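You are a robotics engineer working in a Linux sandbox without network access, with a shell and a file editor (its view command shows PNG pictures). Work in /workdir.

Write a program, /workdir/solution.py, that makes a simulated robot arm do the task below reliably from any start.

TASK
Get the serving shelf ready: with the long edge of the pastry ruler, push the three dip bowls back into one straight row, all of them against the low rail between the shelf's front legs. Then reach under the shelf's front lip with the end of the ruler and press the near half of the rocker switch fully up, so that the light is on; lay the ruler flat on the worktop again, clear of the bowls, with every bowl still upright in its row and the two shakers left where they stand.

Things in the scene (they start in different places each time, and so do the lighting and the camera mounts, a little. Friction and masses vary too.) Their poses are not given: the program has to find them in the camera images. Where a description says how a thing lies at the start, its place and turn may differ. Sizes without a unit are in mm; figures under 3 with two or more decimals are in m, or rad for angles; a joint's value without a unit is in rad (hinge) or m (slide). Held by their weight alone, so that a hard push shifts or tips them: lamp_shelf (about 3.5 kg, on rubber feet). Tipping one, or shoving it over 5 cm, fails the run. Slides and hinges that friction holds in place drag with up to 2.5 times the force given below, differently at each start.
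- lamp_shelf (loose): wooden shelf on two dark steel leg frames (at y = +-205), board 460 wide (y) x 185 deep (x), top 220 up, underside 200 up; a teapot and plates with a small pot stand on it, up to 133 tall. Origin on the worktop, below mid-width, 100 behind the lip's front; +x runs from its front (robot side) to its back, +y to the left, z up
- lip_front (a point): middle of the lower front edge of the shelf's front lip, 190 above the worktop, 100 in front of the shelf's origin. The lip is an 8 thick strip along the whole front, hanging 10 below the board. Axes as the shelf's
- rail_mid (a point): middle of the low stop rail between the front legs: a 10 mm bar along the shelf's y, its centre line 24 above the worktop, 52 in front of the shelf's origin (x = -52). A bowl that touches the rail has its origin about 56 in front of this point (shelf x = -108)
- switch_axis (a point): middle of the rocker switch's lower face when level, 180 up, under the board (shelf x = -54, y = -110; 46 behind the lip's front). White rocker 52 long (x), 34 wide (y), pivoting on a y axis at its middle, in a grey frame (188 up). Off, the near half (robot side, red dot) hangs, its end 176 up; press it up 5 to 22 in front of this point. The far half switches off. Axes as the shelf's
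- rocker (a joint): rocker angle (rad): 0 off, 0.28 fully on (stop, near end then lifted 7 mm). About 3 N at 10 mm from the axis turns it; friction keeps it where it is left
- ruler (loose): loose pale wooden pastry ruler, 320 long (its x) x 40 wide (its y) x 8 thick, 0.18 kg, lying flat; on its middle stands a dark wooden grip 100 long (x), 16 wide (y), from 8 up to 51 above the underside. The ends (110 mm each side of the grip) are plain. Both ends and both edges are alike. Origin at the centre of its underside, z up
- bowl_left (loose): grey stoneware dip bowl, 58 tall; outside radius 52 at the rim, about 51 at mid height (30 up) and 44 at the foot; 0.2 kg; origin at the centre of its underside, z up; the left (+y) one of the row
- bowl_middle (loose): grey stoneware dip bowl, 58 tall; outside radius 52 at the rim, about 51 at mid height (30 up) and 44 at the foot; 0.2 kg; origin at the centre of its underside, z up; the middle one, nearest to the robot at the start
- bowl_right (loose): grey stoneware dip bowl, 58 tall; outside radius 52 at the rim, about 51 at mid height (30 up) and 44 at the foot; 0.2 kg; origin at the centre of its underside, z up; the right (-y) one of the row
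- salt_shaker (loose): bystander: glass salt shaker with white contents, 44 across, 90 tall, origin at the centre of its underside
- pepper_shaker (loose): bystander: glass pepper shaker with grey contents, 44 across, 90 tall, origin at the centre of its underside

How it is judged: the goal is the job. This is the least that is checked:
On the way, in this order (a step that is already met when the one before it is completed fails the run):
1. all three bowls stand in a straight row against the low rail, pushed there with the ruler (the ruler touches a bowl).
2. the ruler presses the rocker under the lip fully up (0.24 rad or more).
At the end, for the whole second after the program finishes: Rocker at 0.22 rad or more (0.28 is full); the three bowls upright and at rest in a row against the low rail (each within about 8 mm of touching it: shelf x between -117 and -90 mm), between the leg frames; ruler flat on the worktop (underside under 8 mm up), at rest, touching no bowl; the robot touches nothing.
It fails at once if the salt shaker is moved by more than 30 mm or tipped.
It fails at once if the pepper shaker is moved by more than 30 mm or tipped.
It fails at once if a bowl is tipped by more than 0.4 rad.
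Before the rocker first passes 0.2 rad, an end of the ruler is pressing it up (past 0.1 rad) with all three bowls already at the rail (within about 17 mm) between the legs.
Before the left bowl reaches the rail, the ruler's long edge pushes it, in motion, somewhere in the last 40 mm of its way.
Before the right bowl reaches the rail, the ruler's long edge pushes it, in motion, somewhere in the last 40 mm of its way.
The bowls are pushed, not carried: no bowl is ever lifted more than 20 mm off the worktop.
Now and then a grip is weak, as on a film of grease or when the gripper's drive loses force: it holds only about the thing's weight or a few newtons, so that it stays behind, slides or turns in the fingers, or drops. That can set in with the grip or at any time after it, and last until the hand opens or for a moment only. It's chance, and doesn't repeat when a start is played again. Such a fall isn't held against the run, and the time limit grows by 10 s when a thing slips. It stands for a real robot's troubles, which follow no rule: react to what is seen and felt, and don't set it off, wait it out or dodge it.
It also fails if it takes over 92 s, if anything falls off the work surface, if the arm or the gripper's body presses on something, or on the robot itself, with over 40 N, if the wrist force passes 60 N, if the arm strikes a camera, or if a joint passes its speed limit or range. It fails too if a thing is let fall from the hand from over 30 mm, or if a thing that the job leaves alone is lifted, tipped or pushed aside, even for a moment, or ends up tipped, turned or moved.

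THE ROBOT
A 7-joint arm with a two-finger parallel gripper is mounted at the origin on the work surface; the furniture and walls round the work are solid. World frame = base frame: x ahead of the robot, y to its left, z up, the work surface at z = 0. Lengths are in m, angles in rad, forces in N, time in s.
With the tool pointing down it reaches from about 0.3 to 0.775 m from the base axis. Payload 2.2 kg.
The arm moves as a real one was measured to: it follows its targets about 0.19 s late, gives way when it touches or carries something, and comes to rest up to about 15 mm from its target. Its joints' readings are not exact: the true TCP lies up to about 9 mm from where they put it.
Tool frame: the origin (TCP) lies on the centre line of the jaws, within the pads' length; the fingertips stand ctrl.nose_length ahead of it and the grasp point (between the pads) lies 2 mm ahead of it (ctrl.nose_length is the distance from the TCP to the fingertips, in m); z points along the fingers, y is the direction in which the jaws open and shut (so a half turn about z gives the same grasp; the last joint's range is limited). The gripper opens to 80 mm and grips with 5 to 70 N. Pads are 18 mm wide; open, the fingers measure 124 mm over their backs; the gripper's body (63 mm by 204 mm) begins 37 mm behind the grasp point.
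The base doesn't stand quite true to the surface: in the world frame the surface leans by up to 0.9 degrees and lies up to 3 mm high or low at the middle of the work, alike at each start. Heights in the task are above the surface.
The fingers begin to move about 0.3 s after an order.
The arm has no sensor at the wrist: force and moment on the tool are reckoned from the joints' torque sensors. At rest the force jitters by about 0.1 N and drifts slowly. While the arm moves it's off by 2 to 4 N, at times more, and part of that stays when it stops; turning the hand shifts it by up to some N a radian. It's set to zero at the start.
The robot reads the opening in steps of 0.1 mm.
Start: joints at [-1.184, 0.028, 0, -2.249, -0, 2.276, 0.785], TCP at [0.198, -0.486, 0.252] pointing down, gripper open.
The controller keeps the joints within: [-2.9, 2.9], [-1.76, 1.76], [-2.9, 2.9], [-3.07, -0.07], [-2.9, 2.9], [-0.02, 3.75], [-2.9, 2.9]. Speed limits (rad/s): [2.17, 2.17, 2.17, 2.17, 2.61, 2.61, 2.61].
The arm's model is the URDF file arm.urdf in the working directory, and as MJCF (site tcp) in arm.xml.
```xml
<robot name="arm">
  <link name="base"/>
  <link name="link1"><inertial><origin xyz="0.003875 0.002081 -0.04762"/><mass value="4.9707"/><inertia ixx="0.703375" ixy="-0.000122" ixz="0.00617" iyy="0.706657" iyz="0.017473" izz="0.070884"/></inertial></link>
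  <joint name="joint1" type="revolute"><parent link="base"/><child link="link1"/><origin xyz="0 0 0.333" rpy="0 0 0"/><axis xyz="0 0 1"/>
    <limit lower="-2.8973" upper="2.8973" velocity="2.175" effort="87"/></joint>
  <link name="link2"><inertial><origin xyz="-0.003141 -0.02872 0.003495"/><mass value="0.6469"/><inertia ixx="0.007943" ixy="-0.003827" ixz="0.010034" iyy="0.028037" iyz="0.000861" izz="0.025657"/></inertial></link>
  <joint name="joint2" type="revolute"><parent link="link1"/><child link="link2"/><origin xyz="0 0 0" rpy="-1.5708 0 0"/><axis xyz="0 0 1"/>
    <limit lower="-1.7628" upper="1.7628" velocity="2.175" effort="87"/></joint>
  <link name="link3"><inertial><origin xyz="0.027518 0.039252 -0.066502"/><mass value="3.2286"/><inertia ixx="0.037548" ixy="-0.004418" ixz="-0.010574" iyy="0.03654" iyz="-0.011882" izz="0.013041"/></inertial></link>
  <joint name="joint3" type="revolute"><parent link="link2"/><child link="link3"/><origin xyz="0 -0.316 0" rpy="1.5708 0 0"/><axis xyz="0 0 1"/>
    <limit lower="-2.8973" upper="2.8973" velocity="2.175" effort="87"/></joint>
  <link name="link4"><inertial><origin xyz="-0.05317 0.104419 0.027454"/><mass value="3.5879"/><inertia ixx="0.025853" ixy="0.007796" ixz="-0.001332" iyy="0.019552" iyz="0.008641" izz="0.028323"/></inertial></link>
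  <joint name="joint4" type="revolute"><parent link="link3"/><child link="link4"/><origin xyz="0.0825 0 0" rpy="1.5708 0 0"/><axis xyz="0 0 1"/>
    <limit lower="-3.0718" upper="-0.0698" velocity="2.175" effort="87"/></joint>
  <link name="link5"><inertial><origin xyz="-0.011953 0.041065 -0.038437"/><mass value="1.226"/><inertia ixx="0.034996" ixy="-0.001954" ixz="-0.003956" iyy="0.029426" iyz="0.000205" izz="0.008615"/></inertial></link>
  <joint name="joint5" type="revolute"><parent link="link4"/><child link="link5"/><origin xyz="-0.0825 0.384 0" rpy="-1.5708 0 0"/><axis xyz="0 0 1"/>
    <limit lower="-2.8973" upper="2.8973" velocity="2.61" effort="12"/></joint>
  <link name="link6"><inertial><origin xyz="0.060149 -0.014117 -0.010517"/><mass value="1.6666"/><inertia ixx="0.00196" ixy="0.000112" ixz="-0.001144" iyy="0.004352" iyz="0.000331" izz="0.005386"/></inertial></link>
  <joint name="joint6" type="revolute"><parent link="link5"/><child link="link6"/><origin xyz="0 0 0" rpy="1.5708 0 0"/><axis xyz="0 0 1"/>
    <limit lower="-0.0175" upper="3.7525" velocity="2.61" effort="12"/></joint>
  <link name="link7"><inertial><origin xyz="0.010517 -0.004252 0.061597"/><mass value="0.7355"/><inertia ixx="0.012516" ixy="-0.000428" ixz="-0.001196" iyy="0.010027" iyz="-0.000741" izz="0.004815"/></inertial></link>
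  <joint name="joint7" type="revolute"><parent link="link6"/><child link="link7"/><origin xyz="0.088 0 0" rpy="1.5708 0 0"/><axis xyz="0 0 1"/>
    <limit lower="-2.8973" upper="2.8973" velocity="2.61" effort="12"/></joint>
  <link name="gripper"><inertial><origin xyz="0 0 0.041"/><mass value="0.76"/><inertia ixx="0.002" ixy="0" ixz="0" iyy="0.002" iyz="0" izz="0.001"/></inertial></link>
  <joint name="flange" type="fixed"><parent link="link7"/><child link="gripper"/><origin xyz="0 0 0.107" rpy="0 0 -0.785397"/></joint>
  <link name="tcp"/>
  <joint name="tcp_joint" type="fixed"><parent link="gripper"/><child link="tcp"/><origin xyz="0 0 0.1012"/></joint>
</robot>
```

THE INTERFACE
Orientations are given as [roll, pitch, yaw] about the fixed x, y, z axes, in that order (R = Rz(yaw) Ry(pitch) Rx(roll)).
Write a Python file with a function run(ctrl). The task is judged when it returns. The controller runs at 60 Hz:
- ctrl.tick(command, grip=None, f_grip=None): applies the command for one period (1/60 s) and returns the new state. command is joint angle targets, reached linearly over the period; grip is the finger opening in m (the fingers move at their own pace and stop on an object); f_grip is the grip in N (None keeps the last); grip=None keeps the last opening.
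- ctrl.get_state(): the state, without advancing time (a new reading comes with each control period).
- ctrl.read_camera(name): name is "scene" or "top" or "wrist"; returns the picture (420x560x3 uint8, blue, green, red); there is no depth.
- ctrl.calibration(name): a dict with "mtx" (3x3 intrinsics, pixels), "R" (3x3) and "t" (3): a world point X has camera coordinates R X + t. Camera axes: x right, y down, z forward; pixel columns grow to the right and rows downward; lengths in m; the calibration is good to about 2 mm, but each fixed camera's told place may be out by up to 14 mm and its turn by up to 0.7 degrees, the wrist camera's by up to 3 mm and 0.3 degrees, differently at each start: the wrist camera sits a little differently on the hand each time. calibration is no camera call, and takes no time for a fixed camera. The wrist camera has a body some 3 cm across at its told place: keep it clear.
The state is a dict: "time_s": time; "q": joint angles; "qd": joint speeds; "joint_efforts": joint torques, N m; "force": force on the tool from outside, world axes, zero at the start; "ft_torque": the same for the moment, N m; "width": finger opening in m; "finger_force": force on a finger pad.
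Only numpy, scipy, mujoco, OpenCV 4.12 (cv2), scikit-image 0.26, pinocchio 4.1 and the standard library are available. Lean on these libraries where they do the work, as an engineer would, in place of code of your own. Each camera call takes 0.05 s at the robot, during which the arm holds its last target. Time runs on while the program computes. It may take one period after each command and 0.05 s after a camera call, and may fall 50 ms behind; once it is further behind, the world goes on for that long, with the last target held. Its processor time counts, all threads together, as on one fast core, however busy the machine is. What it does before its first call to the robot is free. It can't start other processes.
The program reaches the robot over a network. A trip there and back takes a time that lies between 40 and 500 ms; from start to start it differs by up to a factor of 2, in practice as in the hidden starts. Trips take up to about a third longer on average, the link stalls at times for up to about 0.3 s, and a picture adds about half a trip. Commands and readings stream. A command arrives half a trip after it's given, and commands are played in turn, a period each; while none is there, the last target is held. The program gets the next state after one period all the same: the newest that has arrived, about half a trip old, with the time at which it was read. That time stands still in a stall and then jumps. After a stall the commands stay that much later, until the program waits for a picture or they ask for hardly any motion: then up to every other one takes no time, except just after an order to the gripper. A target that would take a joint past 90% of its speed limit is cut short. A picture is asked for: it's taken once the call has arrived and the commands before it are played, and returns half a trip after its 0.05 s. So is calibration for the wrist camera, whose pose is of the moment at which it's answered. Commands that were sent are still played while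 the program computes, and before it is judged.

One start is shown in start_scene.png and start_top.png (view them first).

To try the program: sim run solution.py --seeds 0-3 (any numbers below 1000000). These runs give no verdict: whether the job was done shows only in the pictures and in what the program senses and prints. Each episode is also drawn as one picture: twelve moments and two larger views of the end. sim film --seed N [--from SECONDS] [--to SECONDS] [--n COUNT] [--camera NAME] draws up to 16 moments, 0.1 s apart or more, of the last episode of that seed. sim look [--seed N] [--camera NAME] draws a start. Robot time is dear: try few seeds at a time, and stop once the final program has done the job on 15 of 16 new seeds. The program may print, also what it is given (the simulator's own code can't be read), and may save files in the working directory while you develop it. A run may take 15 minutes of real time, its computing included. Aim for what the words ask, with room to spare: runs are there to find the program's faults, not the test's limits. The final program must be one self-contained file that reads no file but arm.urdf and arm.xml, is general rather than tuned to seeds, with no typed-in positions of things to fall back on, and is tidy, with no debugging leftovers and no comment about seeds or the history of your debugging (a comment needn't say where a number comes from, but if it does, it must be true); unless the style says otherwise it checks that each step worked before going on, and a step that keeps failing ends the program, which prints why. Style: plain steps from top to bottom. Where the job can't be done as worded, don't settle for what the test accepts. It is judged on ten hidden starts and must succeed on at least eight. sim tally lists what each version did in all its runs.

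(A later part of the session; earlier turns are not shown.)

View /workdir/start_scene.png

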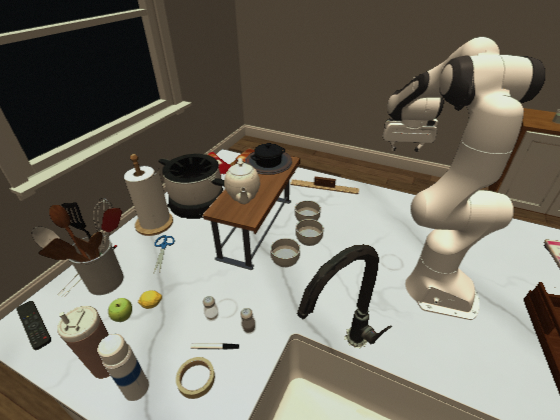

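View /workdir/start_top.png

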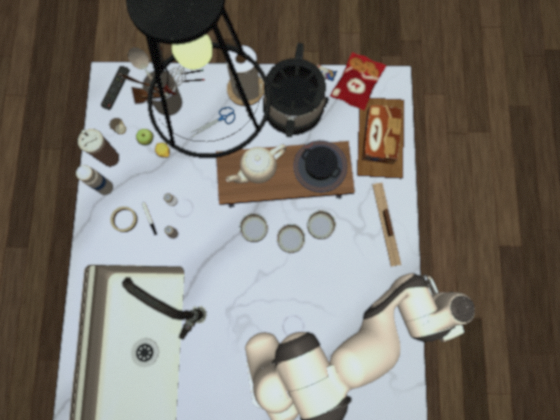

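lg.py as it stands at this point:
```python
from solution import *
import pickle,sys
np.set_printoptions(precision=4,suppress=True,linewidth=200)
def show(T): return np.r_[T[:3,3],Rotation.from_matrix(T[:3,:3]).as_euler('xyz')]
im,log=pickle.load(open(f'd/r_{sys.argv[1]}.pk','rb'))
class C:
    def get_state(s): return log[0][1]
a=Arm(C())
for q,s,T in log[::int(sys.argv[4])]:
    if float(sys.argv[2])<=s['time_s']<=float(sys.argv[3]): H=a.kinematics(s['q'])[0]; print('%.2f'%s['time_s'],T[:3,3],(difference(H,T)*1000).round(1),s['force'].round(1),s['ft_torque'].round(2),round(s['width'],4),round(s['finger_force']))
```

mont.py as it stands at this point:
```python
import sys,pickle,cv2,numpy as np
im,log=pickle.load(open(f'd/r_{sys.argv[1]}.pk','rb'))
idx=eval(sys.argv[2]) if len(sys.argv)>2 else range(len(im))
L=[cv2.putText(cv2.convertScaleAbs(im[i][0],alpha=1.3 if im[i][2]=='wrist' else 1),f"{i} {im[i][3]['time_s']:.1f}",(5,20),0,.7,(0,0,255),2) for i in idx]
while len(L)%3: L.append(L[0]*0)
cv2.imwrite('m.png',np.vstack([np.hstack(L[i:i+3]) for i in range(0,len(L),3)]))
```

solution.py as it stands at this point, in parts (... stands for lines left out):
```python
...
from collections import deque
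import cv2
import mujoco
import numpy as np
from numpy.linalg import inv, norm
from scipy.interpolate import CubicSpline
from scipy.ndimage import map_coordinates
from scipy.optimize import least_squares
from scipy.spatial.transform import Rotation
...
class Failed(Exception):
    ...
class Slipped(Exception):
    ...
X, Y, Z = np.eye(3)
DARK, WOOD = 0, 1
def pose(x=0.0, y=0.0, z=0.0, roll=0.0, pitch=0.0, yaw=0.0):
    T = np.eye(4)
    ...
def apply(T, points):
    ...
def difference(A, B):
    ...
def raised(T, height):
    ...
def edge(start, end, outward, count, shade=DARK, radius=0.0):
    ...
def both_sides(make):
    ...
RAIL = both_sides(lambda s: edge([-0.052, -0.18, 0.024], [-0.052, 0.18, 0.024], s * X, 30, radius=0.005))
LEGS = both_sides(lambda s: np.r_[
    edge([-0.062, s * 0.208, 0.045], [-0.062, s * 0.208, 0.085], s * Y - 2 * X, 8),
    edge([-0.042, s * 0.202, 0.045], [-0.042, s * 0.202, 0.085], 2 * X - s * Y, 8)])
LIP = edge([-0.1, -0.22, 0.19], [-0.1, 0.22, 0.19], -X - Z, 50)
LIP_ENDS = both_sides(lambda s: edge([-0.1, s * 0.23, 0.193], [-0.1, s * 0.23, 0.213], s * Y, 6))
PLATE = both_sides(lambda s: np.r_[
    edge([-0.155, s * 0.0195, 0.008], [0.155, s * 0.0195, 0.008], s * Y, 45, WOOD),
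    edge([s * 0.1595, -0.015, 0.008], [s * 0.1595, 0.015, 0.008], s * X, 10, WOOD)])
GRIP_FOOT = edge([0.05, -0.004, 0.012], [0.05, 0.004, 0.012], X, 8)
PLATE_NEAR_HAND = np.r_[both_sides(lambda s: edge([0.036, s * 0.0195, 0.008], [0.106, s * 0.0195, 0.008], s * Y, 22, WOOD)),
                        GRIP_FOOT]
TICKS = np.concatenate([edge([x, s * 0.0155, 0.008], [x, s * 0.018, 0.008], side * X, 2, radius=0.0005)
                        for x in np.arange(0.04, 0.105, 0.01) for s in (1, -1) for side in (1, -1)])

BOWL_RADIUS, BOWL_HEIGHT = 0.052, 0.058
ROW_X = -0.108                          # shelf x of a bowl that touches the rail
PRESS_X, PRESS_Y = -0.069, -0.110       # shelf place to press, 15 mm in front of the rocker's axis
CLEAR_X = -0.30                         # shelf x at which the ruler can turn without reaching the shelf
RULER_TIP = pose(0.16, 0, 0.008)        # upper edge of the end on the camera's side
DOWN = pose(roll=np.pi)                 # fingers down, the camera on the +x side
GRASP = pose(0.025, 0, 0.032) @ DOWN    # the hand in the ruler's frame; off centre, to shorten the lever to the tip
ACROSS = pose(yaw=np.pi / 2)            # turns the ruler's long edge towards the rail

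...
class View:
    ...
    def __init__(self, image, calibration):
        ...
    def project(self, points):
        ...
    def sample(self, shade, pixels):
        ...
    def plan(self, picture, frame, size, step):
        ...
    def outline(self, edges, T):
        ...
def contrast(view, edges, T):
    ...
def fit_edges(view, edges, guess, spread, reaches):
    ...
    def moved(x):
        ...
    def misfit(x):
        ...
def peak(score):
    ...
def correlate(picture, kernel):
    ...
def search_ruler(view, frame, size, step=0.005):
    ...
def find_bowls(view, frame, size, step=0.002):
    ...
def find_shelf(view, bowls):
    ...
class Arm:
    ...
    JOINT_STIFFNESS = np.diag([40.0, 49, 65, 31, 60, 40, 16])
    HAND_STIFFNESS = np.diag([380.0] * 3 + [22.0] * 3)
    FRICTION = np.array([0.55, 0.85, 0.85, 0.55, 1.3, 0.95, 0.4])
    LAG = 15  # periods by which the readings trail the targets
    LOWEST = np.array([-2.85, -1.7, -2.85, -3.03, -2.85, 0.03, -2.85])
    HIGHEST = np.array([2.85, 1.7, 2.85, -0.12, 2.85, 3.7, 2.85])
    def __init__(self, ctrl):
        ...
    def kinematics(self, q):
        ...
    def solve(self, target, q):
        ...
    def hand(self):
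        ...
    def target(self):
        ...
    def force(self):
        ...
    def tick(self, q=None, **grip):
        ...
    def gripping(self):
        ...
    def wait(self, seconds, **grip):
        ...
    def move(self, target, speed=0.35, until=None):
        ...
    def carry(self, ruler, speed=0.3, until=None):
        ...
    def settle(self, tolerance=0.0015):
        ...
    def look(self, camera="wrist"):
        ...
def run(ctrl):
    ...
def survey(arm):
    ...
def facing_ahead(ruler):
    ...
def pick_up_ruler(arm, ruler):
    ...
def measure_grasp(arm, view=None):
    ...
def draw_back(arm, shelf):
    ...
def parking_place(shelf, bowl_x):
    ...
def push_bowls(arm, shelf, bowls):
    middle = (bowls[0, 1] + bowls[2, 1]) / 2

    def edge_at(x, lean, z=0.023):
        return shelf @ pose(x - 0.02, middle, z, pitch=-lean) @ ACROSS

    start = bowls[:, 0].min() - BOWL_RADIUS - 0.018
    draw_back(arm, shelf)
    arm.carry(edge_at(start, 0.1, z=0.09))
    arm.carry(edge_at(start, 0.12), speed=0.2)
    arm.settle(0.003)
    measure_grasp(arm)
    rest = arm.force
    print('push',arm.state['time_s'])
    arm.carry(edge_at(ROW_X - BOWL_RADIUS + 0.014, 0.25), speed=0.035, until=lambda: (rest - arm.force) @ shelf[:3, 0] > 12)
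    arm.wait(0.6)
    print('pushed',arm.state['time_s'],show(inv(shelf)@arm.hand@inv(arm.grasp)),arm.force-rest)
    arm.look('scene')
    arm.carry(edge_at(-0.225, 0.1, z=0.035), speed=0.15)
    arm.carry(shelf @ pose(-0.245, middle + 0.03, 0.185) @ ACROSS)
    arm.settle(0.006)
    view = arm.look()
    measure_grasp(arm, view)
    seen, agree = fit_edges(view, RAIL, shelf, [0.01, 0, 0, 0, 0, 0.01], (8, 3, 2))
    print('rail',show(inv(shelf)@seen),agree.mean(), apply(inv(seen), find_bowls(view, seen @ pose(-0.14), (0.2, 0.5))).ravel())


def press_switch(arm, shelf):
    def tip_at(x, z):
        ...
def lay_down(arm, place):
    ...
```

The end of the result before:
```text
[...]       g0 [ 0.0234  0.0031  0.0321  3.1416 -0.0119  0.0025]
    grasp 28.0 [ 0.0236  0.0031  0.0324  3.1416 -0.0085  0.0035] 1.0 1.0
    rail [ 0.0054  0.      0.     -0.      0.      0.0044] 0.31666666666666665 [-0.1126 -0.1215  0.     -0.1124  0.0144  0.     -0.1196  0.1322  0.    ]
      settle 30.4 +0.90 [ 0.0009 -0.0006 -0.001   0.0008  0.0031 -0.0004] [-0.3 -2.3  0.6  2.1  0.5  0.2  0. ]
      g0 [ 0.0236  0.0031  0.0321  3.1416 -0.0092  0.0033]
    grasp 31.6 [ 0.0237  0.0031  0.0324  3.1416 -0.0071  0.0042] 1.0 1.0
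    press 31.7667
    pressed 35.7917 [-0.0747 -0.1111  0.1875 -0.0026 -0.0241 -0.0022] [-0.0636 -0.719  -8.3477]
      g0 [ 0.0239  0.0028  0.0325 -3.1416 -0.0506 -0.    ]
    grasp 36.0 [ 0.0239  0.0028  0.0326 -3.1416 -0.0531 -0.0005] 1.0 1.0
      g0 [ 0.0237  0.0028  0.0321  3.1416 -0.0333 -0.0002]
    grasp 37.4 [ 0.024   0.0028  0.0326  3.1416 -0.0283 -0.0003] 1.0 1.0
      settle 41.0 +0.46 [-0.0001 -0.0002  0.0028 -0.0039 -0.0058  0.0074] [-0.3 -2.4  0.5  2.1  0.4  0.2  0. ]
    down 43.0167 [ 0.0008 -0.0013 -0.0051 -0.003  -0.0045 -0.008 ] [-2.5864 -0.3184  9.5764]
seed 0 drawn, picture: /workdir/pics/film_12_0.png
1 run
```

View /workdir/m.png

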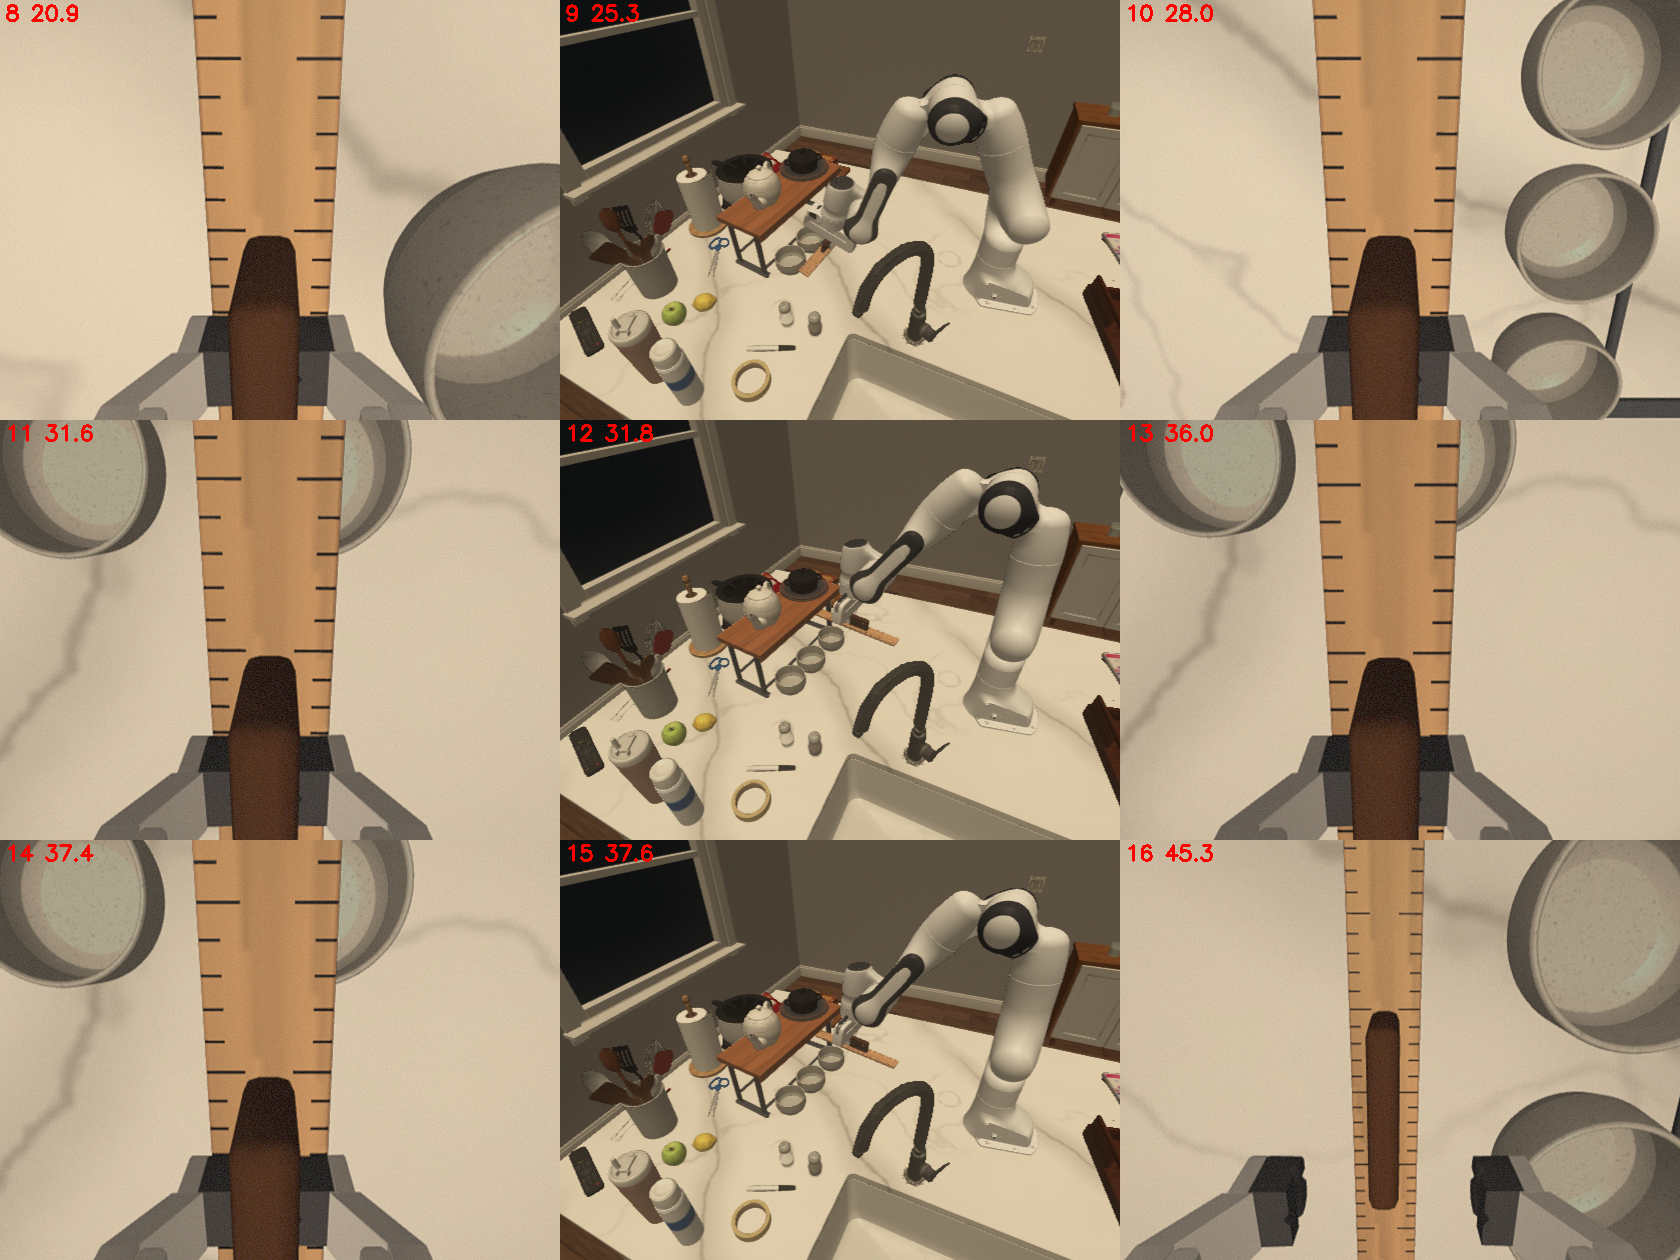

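```bash
cd /workdir; python3 lg.py 57674 20.8 25.3 8; echo;  python3 lg.py 57674 31.7 37 5; python3 -c "
import pickle,cv2,numpy as np
im,log=pickle.load(open('d/r_57674.pk','rb'))
a,b=im[12][0],im[15][0]
z=lambda i:cv2.resize(i[170:290,150:310],None,fx=4,fy=4)
cv2.imwrite('m.png',np.hstack([z(a),z(b),z(np.uint8(np.clip(128+4*(b.astype(int)-a),0,255)))]))"
```

View /workdir/m.png

View /workdir/pics/film_12_0.png

```text
20.98 [0.4213 0.0928 0.0641] [-2.8  1.1  0.3  0.7  2.9 -1.3] [ -4.6 -10.1  -3.1] [-1.72  1.04  0.31] 0.0156 70
21.12 [0.4258 0.0923 0.064 ] [-7.2  1.2  0.4  1.1  7.4 -2.5] [-4.9 -9.8 -3.2] [-1.68  1.08  0.31] 0.0156 70
21.25 [0.4304 0.0918 0.064 ] [-9.9  0.9  1.3  1.6  9.1 -5.3] [-5.3 -9.8 -2. ] [-1.67  1.19  0.32] 0.0156 70
21.39 [0.435  0.0913 0.064 ] [-10.2   0.8   2.9   2.3   7.3  -6.3] [-5.8 -9.5 -1.5] [-1.61  1.31  0.32] 0.0156 70
21.52 [0.4396 0.0908 0.0639] [-10.6   0.9   3.6   2.7   7.1  -6.6] [-5.6 -8.2 -3.8] [-1.41  1.21  0.27] 0.0156 70
21.66 [0.4441 0.0903 0.0639] [-10.4   0.8   3.6   2.6   7.6  -6.7] [-5.4 -8.5 -5. ] [-1.5   1.19  0.27] 0.0156 70
21.79 [0.4487 0.0898 0.0639] [-10.5   0.8   3.4   2.4   8.3  -6.8] [-4.9 -7.8 -3.7] [-1.35  1.14  0.24] 0.0156 70
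21.92 [0.4533 0.0894 0.0638] [-10.9   0.8   3.2   2.4   9.   -6.8] [-5.5 -9.4 -2.6] [-1.61  1.29  0.27] 0.0156 70
22.06 [0.4578 0.0889 0.0638] [-10.9   0.9   3.    2.3   9.7  -6.7] [-6.8 -9.  -2.6] [-1.53  1.53  0.27] 0.0156 70
22.19 [0.4624 0.0884 0.0637] [-11.5   1.    2.9   2.3  10.7  -6.7] [-6.2 -9.3 -3.5] [-1.61  1.4   0.26] 0.0156 70
22.32 [0.467  0.0879 0.0637] [-11.7   1.1   2.8   2.4  11.1  -6.7] [-6.2 -9.1 -3.9] [-1.58  1.42  0.25] 0.0156 70
22.45 [0.4715 0.0874 0.0637] [-12.    1.    2.8   2.4  11.6  -6.8] [-5.8 -8.5 -2.8] [-1.45  1.38  0.23] 0.0156 70
22.58 [0.4761 0.0869 0.0636] [-12.1   1.    2.7   2.6  11.8  -6.8] [-6.2 -9.8 -3.2] [-1.69  1.42  0.25] 0.0156 70
22.73 [0.4807 0.0865 0.0636] [-11.8   0.7   2.7   2.7  11.7  -7. ] [ -5.8 -10.3  -5. ] [-1.79  1.35  0.24] 0.0156 70
22.86 [0.4852 0.086  0.0636] [-11.8   0.6   2.7   2.8  11.9  -7.1] [-5.9 -8.6 -3.4] [-1.48  1.41  0.21] 0.0156 70
22.99 [0.4898 0.0855 0.0635] [-11.9   0.6   2.6   2.8  12.2  -7. ] [ -5.8 -10.7  -2.4] [-1.83  1.41  0.23] 0.0156 70
23.12 [0.4944 0.085  0.0635] [-12.    0.7   2.5   2.9  12.4  -7. ] [ -6.3 -11.3  -2.4] [-1.93  1.51  0.23] 0.0156 70
23.25 [0.499  0.0845 0.0634] [-12.3   0.7   2.5   3.   12.9  -7.2] [-7.3 -9.8 -2.9] [-1.69  1.69  0.23] 0.0156 70
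23.38 [0.5035 0.084  0.0634] [-12.4   0.7   2.4   3.1  13.1  -7.2] [-7.1 -9.7 -3.5] [-1.65  1.65  0.22] 0.0156 70
23.52 [0.5081 0.0835 0.0634] [-12.4   0.7   2.4   3.1  13.2  -7.2] [-6.6 -9.5 -2.7] [-1.63  1.59  0.2 ] 0.0156 70
23.66 [0.5127 0.0831 0.0633] [-12.3   0.7   2.3   2.9  13.4  -6.4] [ -7.1 -11.6  -3.2] [-1.99  1.7   0.26] 0.0156 70
23.79 [0.5172 0.0826 0.0633] [-13.2   0.9   2.    3.   14.8  -6.2] [ -7.6 -10.9  -3.1] [-1.88  1.81  0.17] 0.0156 70
23.92 [0.5218 0.0821 0.0633] [-14.2   1.1   1.8   3.3  16.2  -6.9] [ -7.7 -10.2  -4. ] [-1.75  1.82  0.18] 0.0156 70
24.06 [0.5264 0.0816 0.0632] [-14.3   1.1   1.7   3.3  16.4  -7.1] [ -6.8 -10.5  -5.7] [-1.83  1.67  0.15] 0.0156 70
24.18 [0.5309 0.0811 0.0632] [-14.6   1.2   1.7   3.2  16.8  -7.4] [ -6.1 -10.6  -3.7] [-1.82  1.56  0.14] 0.0156 70
24.32 [0.5355 0.0806 0.0631] [-14.3   1.2   1.7   3.1  16.5  -7.3] [ -6.3 -11.5  -2.7] [-1.97  1.63  0.13] 0.0156 70
24.45 [0.5401 0.0802 0.0631] [-14.6   1.4   1.6   3.1  16.8  -7.2] [ -7.4 -11.7  -2.8] [-2.01  1.83  0.14] 0.0156 70
24.58 [0.5441 0.0797 0.0631] [-14.1   1.8   1.5   3.2  16.2  -7. ] [-7.3 -9.  -2.3] [-1.54  1.83  0.11] 0.0156 70
24.73 [0.5441 0.0797 0.0631] [-9.4  1.9  1.4  2.9 11.4 -6.6] [-9.3 -9.1 -2.1] [-1.55  2.19  0.12] 0.0156 70
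24.86 [0.5441 0.0797 0.0631] [-7.3  1.9  0.7  1.2 10.1 -2.1] [-10.   -8.4  -2.5] [-1.39  2.37  0.32] 0.0156 70
24.99 [0.5441 0.0797 0.0631] [-7.3  1.9  0.   0.6 11.  -0.9] [-9.7 -8.9 -2.6] [-1.47  2.28  0.27] 0.0156 70
25.12 [0.5441 0.0797 0.0631] [-7.3  1.9 -0.   0.6 11.  -1. ] [-9.7 -8.9 -2.6] [-1.47  2.3   0.25] 0.0156 70

31.81 [ 0.501  -0.0454  0.1876] [-0.1 -0.3 -0.7 -0.5 -1.4 -1.3] [-6.6 -2.  -1.3] [-0.27  1.2   0.22] 0.0156 70
31.88 [ 0.501  -0.0454  0.1887] [-0.1 -0.3 -1.9 -0.5 -1.5 -1.3] [-6.3 -2.  -1.5] [-0.29  1.15  0.21] 0.0156 70
31.98 [ 0.501  -0.0454  0.1899] [-0.  -0.3 -3.  -0.5 -1.5 -1.4] [-6.4 -2.  -1.5] [-0.27  1.15  0.22] 0.0156 70
32.06 [ 0.501  -0.0454  0.191 ] [ 0.1 -0.4 -3.9 -0.5 -1.  -1.4] [-6.4 -1.8 -1.4] [-0.23  1.17  0.22] 0.0156 70
32.14 [ 0.501  -0.0454  0.1922] [ 0.5 -0.4 -4.5 -0.5 -0.3 -1.4] [-6.4 -2.2 -1.4] [-0.31  1.17  0.21] 0.0156 70
32.23 [ 0.501  -0.0454  0.1933] [ 1.  -0.5 -4.9 -0.5  0.1 -1.6] [-6.7 -1.9 -1.6] [-0.26  1.22  0.23] 0.0156 70
32.31 [ 0.5011 -0.0453  0.1945] [ 1.2 -0.6 -5.2 -0.6  0.3 -1.6] [-6.3 -1.6 -1.8] [-0.21  1.19  0.23] 0.0156 70
32.38 [ 0.5011 -0.0453  0.1956] [ 1.2 -0.6 -5.6 -0.5  0.4 -1.5] [-6.5 -1.3 -1.5] [-0.16  1.18  0.24] 0.0156 70
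32.47 [ 0.5011 -0.0453  0.1968] [ 1.  -0.6 -5.7 -0.5  0.5 -1.6] [-6.9 -1.3 -2.7] [-0.21  1.29  0.26] 0.0156 70
32.56 [ 0.5011 -0.0453  0.198 ] [ 0.9 -0.6 -5.6 -0.6  0.4 -1.6] [-6.6 -2.2 -2.9] [-0.38  1.26  0.24] 0.0156 70
32.64 [ 0.5011 -0.0453  0.1991] [ 0.7 -0.5 -5.5 -0.6  0.3 -1.5] [-6.7 -3.1 -2.4] [-0.5   1.24  0.2 ] 0.0156 70
32.72 [ 0.5011 -0.0453  0.2003] [ 0.5 -0.3 -5.6 -0.6  0.2 -1.3] [-6.7 -2.3 -1.9] [-0.35  1.24  0.22] 0.0156 70
32.81 [ 0.5011 -0.0453  0.2014] [ 0.4 -0.2 -5.5 -0.6  0.1 -1. ] [-7.4 -2.5 -1.6] [-0.38  1.35  0.25] 0.0156 70
32.89 [ 0.5011 -0.0453  0.2026] [ 0.4 -0.1 -5.4 -0.6  0.2 -0.8] [-8.3 -2.1 -1.5] [-0.31  1.5   0.3 ] 0.0156 70
32.97 [ 0.5011 -0.0452  0.2037] [ 0.5 -0.1 -5.5 -0.6  0.2 -0.9] [-8.4 -2.4 -1.5] [-0.35  1.52  0.29] 0.0156 70
33.05 [ 0.5011 -0.0452  0.2049] [ 0.7 -0.3 -5.3 -0.6  0.2 -1.2] [-8.1 -1.8 -1.2] [-0.24  1.46  0.31] 0.0156 70
33.14 [ 0.5011 -0.0452  0.206 ] [ 0.9 -0.4 -5.1 -0.7  0.2 -1.3] [-7.5 -1.4 -1.7] [-0.18  1.38  0.29] 0.0156 70
33.23 [ 0.5011 -0.0452  0.2072] [ 1.  -0.4 -5.2 -0.7  0.1 -1.4] [-7.2 -1.9 -1.6] [-0.26  1.32  0.27] 0.0156 70
33.30 [ 0.5011 -0.0452  0.2083] [ 0.7 -0.4 -5.6 -0.7  1.2 -1.5] [-6.5 -1.5 -2.6] [-0.18  1.32  0.25] 0.0156 70
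33.38 [ 0.5011 -0.0452  0.2095] [ 0.2 -0.4 -6.5 -0.6  3.2 -1.5] [-6.1 -1.2 -2.6] [-0.11  1.27  0.25] 0.0156 70
33.47 [ 0.5011 -0.0452  0.2106] [-0.2 -0.3 -7.4 -0.4  4.5 -1.4] [-6.3 -1.3 -3.2] [-0.14  1.31  0.26] 0.0156 70
33.56 [ 0.5011 -0.0452  0.2118] [-0.5 -0.2 -8.1 -0.3  6.2 -1.4] [-6.2 -1.2 -4.3] [-0.13  1.38  0.26] 0.0156 70
33.63 [ 0.5011 -0.0451  0.2129] [-0.6 -0.3 -8.8 -0.2  7.7 -1.4] [-6.2 -1.1 -5. ] [-0.14  1.43  0.26] 0.0156 70
33.73 [ 0.5011 -0.0451  0.2141] [-0.7 -0.3 -9.4 -0.1  9.6 -1.5] [-6.3 -0.9 -4.9] [-0.08  1.46  0.27] 0.0156 70
33.81 [ 0.5011 -0.0451  0.2152] [-0.8 -0.3 -9.9  0.  11.1 -1.7] [-6.5 -1.  -4.8] [-0.07  1.52  0.26] 0.0156 70
33.89 [ 0.5011 -0.0451  0.2164] [ -0.9  -0.3 -10.2   0.1  12.3  -1.7] [-6.9 -1.7 -4.2] [-0.15  1.56  0.28] 0.0156 70
33.98 [ 0.5012 -0.0451  0.2175] [ -1.1  -0.3 -10.6   0.   13.   -1.6] [-6.6 -2.  -5.2] [-0.24  1.56  0.27] 0.0156 70
34.06 [ 0.5012 -0.0451  0.2187] [ -1.3  -0.3 -10.9   0.1  13.4  -1.7] [-5.9 -1.9 -5.6] [-0.22  1.51  0.26] 0.0156 70
34.14 [ 0.5012 -0.0451  0.2198] [ -1.4  -0.3 -11.3   0.1  14.2  -1.8] [-6.1 -1.6 -5.5] [-0.15  1.54  0.26] 0.0156 70
34.23 [ 0.5012 -0.0451  0.221 ] [ -1.5  -0.3 -11.8   0.2  15.2  -1.7] [-6.5 -1.9 -6. ] [-0.24  1.64  0.25] 0.0156 70
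34.31 [ 0.5012 -0.045   0.2221] [ -1.6  -0.3 -12.1   0.2  16.3  -1.7] [-5.9 -1.8 -5.9] [-0.2   1.55  0.23] 0.0156 70
34.39 [ 0.5012 -0.045   0.2233] [ -1.8  -0.3 -12.4   0.3  17.5  -1.7] [-5.4 -2.2 -6.5] [-0.31  1.47  0.19] 0.0156 70
34.47 [ 0.5012 -0.045   0.2244] [ -1.9  -0.3 -12.7   0.3  18.3  -1.8] [-5.6 -2.5 -6.3] [-0.31  1.57  0.2 ] 0.0156 70
34.55 [ 0.5012 -0.045   0.2256] [ -2.4  -0.3 -13.4   0.4  20.5  -1.9] [-6.1 -2.5 -5.8] [-0.27  1.67  0.21] 0.0156 70
34.63 [ 0.5012 -0.045   0.2267] [ -2.8  -0.3 -14.1   0.5  22.2  -2. ] [-5.7 -1.9 -6.1] [-0.16  1.63  0.21] 0.0156 70
34.73 [ 0.5012 -0.045   0.2279] [ -3.2  -0.3 -14.7   0.6  23.9  -2. ] [-5.7 -1.5 -6.1] [-0.08  1.66  0.22] 0.0156 70
34.80 [ 0.5012 -0.045   0.229 ] [ -3.4  -0.3 -15.4   0.7  25.4  -2. ] [-5.6 -2.  -6.4] [-0.16  1.67  0.2 ] 0.0156 70
34.89 [ 0.5012 -0.045   0.2302] [ -3.7  -0.3 -16.1   0.8  27.3  -2.1] [-5.4 -1.9 -7.1] [-0.16  1.69  0.2 ] 0.0156 70
34.97 [ 0.5012 -0.0449  0.2314] [ -3.9  -0.3 -16.8   0.9  28.8  -2.3] [-5.  -1.9 -7.8] [-0.16  1.68  0.18] 0.0156 70
35.06 [ 0.5012 -0.0449  0.2325] [ -4.2  -0.3 -17.5   1.   30.7  -2.3] [-5.1 -1.6 -8.4] [-0.1   1.75  0.2 ] 0.0156 70
35.14 [ 0.5012 -0.0449  0.2337] [ -4.5  -0.3 -18.2   1.1  32.3  -2.3] [-5.  -1.6 -9.3] [-0.14  1.77  0.19] 0.0156 70
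35.23 [ 0.5012 -0.0449  0.2348] [ -4.7  -0.3 -18.8   1.2  33.8  -2.3] [-5.7 -1.9 -9.2] [-0.19  1.91  0.21] 0.0156 70
35.31 [ 0.5012 -0.0449  0.236 ] [ -4.9  -0.4 -19.3   1.3  34.9  -2.7] [-6.2 -1.8 -9.2] [-0.19  1.97  0.21] 0.0156 70
35.39 [ 0.5012 -0.0449  0.2371] [ -5.   -0.5 -19.7   1.3  35.6  -2.8] [-5.6 -2.7 -9.5] [-0.4   1.92  0.08] 0.0156 70
35.47 [ 0.5012 -0.0449  0.2371] [ -5.2  -0.6 -18.9   1.3  36.7  -3. ] [ -5.7  -2.2 -10.1] [-0.24  1.96  0.27] 0.0156 70
35.55 [ 0.5012 -0.0449  0.2371] [ -5.2  -0.6 -18.1   1.3  36.9  -3. ] [-6.5 -2.4 -9.8] [-0.25  2.15  0.3 ] 0.0156 70
35.64 [ 0.5012 -0.0449  0.2371] [ -5.1  -0.6 -17.6   1.3  36.   -3.3] [-6.1 -2.3 -9.9] [-0.27  2.07  0.3 ] 0.0156 70
35.73 [ 0.5012 -0.0449  0.2371] [ -5.1  -0.4 -17.6   1.2  36.   -2.8] [-6.3 -2.7 -9.9] [-0.38  2.08  0.21] 0.0156 70
36.01 [ 0.5012 -0.0449  0.2371] [ -5.1  -0.4 -17.6   1.2  35.9  -2.8] [-6.6 -2.8 -9.7] [-0.4   2.11  0.23] 0.0156 70
36.10 [ 0.5012 -0.0449  0.2358] [ -5.1  -0.4 -16.2   1.3  37.   -2.6] [-6.5 -2.9 -9.6] [-0.39  2.11  0.22] 0.0156 70
36.18 [ 0.5012 -0.045   0.2322] [ -5.1  -0.3 -12.6   1.6  40.   -2.3] [-6.4 -2.9 -9.6] [-0.4   2.1   0.22] 0.0156 70
36.27 [ 0.5012 -0.045   0.2268] [-5.1 -0.3 -7.3  2.1 44.6 -2.1] [-6.2 -2.9 -9.6] [-0.41  2.04  0.23] 0.0156 70
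36.34 [ 0.5012 -0.0451  0.2201] [-5.4 -0.1 -0.9  2.7 50.7 -1.5] [-6.4 -2.9 -8.9] [-0.42  1.98  0.23] 0.0156 70
36.43 [ 0.5012 -0.0453  0.2127] [-5.6  0.1  5.1  3.2 53.4 -0.7] [-8.9 -2.7 -6.9] [-0.41  2.27  0.25] 0.0156 70
36.52 [ 0.5012 -0.0454  0.2052] [-5.6  0.3 10.4  3.3 50.8  0.2] [-8.2 -1.6 -5.2] [-0.23  1.91  0.26] 0.0156 70
36.60 [ 0.5012 -0.0455  0.1979] [-4.6  0.5 14.6  3.1 42.7  1.1] [-8.1 -1.4 -2.7] [-0.17  1.63  0.28] 0.0156 70
36.67 [ 0.5012 -0.0456  0.1914] [-3.1  0.6 17.7  2.8 33.5  1.4] [-8.1 -1.4 -2.6] [-0.24  1.51  0.31] 0.0156 70
36.77 [ 0.5012 -0.0457  0.1864] [-1.5  0.7 17.6  2.6 23.3  0.9] [-7.3 -2.1 -2.4] [-0.33  1.38  0.26] 0.0156 70
36.85 [ 0.5012 -0.0457  0.1831] [-1.   0.8 14.7  2.7 18.   0.3] [-5.8 -1.2 -0.9] [-0.11  1.08  0.21] 0.0156 70
36.93 [ 0.5012 -0.0457  0.1823] [-1.1  0.9  9.1  2.9 14.  -0.3] [-5.3 -0.4 -2.9] [-0.07  1.08  0.21] 0.0156 70
```

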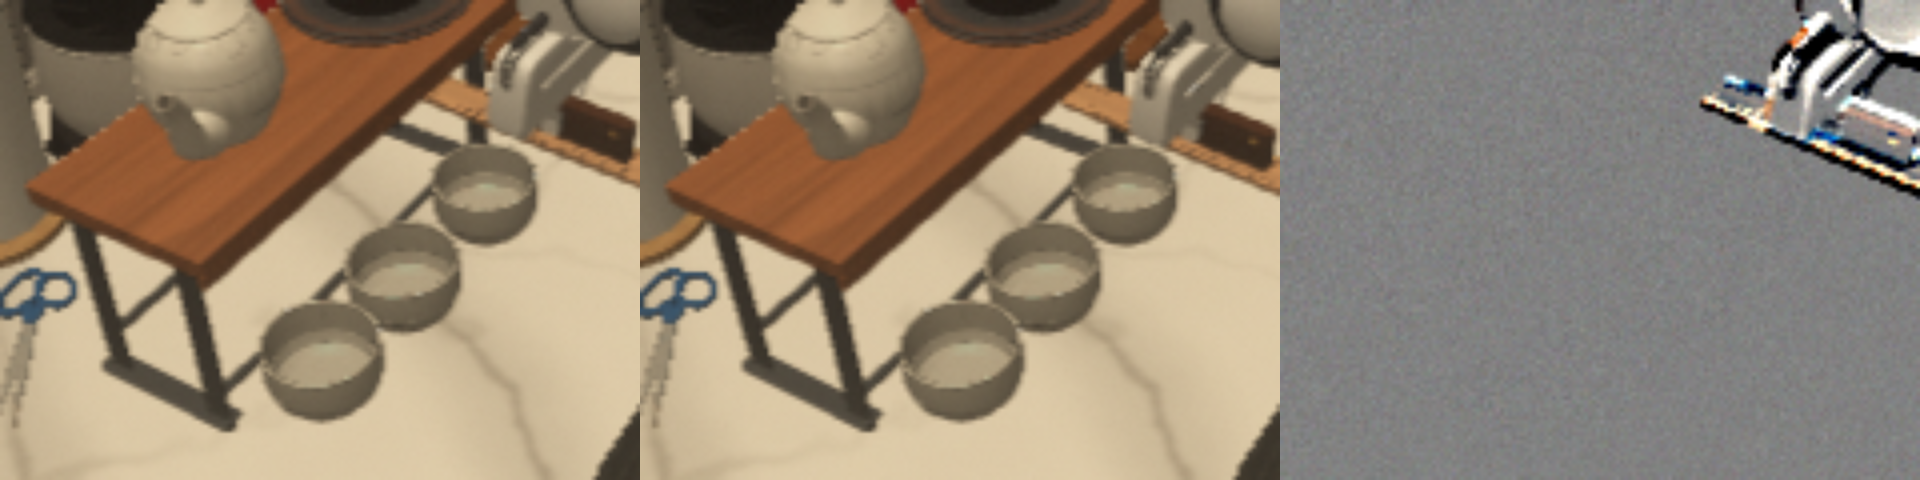

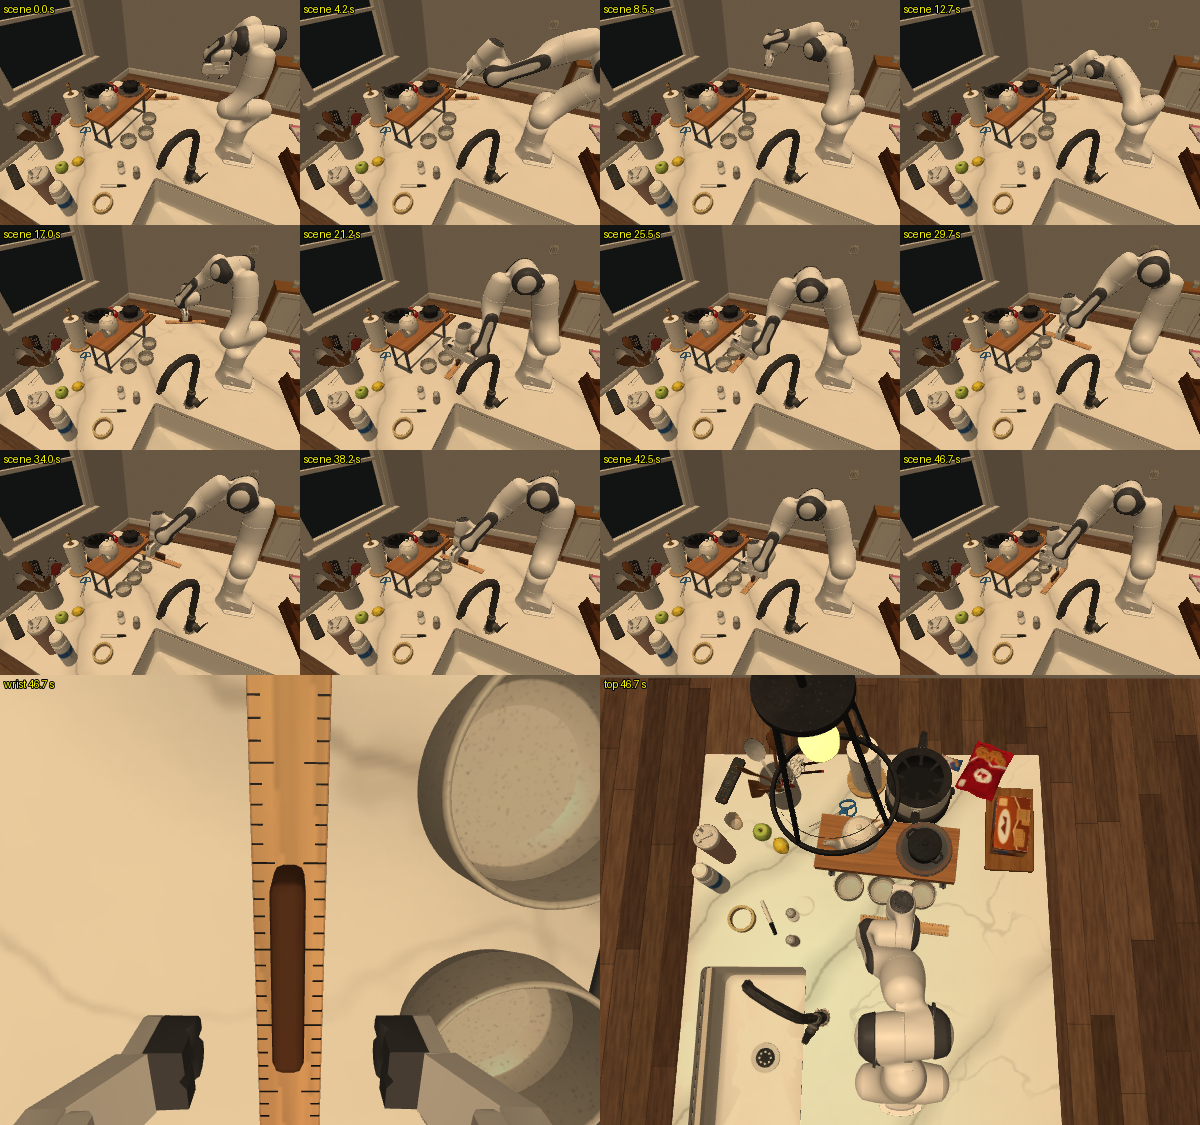

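```bash
cd /workdir; sed -i 's/BOWL_RADIUS + 0.014/BOWL_RADIUS + 0.018/; s/PRESS_X, PRESS_Y = -0.069/PRESS_X, PRESS_Y = -0.067/' solution.py; cat > e2.py <<'E'
def peek(arm,shelf):
    arm.tick(grip=.08)
    arm.move(shelf@pose(-.26,-.25,.27,yaw=-.6)@DOWN)
    T=shelf@pose(-.054,-.11,.16,yaw=1.0)@pose(-.21,pitch=-.95)@pose(yaw=np.pi)@DOWN
    arm.move(pose(-.05,-.03,.03)@T); arm.move(T); arm.settle(.005); arm.look(); print('q',arm.q)
    arm.move(pose(-.05,-.03,.03)@T); arm.move(shelf@pose(-.26,-.25,.30,yaw=-.6)@DOWN)
def run(ctrl):
    arm = Arm(ctrl)
    shelf, bowls, ruler = survey(arm)
    peek(arm,shelf)
    pick_up_ruler(arm, ruler)
    push_bowls(arm, shelf, bowls)
    press_switch(arm, shelf)
    lay_down(arm, parking_place(shelf, ROW_X))
    arm.move(shelf@pose(-.30,0,.42,pitch=-.68)@DOWN); arm.settle(.005); v=arm.look()
    s2,ok=fit_edges(v,np.r_[RAIL,LEGS,LIP,LIP_ENDS],shelf,[.01,.01,.005,.005,.005,.02],(8,4,2)); print(show(inv(shelf)@s2),ok.mean(),apply(inv(s2),find_bowls(v,s2@pose(-.14),(.2,.5))).ravel())
    peek(arm,shelf)
E
cat solution.py e2.py hook.py | sed 's/VERB=1/VERB=0/' > x.py; sim run x.py --seeds 1 | tee out; python3 mont.py $(grep key out | awk '{print $2}') "[4,11,-3,-2,-1]"
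```

View /workdir/m.png

```text
seed 1: ran (60.62 s, 0.47 s of it while the program computed)
  peaks (forces smoothed over 0.04 s; joint_speed as a share of its limit): {'wrist_N': 10.22, 'joint_speed': 0.53}
  printed:
    key 53321
    shelf [ 0.7499  0.004   0.0093 -0.0124  0.0061  0.1181]
    shelf [ 0.746   0.0036  0.0093 -0.0124  0.0061  0.116 ] 0.56 [-0.1657 -0.1114  0.     -0.2076 -0.0065  0.     -0.1662  0.1184  0.    ]
    q [-0.9703  0.7738  0.3972 -1.5192  0.6914  1.934   1.8001]
    ruler [ 0.5269 -0.3581  0.0088  0.     -0.0003  1.5838] 1.0
    ruler [ 0.531  -0.3524  0.0104  0.     -0.0002  1.5893] 0.6451612903225806
      g0 [ 0.0221 -0.0004  0.0339 -3.1416 -0.0228 -0.001 ]
    grasp 20.0 [ 0.0225 -0.0004  0.0346 -3.1416 -0.0173 -0.0018] 1.0 1.0
      g0 [ 0.0222 -0.0003  0.0338 -3.1416 -0.0216 -0.0011]
    grasp 21.3 [ 0.0225 -0.0003  0.0345 -3.1416 -0.016  -0.0016] 1.0 1.0
      g0 [ 0.0222 -0.0005  0.0339 -3.1416 -0.0215 -0.0013]
    grasp 24.9 [ 0.0226 -0.0005  0.0345 -3.1416 -0.0162 -0.0017] 1.0 1.0
    push 24.925
    pushed 29.325 [-0.1742  0.0033  0.0206 -0.2331 -0.0007  1.574 ] [-4.6021 -0.7339 -0.0611]
      g0 [ 0.0221 -0.0004  0.0339 -3.1416 -0.0219 -0.0012]
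    grasp 32.3 [ 0.0225 -0.0004  0.0346 -3.1416 -0.0159 -0.0015] 1.0 1.0
    rail [0.0038 0.     0.     0.     0.     0.0074] 0.21666666666666667 [-0.1122 -0.1099  0.     -0.1117 -0.003   0.     -0.1153  0.1205  0.    ]
      g0 [ 0.0222 -0.0003  0.0339 -3.1416 -0.0226 -0.0009]
    grasp 36.1 [ 0.0226 -0.0003  0.0346 -3.1416 -0.0162 -0.0014] 1.0 1.0
    press 36.3083
    pressed 40.325 [-0.0723 -0.1076  0.1875  0.0125 -0.0268  0.0003] [-0.5008  0.1036 -8.5428]
      g0 [ 0.0228 -0.0001  0.0342  3.1415 -0.0657  0.001 ]
    grasp 40.6 [ 0.023  -0.0002  0.0348  3.1415 -0.0621  0.001 ] 1.0 1.0
      g0 [ 0.0225 -0.0002  0.0339  3.1416 -0.046   0.0011]
    grasp 42.1 [ 0.023  -0.0002  0.0347  3.1416 -0.0375  0.0009] 1.0 1.0
    down 47.8 [-0.0005 -0.0009 -0.0054 -0.0026 -0.0003 -0.0038] [-0.5906 -0.5302  9.2188]
    [ 0.0029 -0.0012 -0.0027 -0.0004  0.0006  0.0014] 0.8246753246753247 [-0.1121 -0.1131 -0.     -0.1122 -0.0045 -0.     -0.112   0.1189 -0.    ]
    q [-0.9701  0.7737  0.3971 -1.5192  0.6915  1.934   1.8001]
seed 1 drawn, picture: /workdir/pics/film_13_1.png
1 run
```

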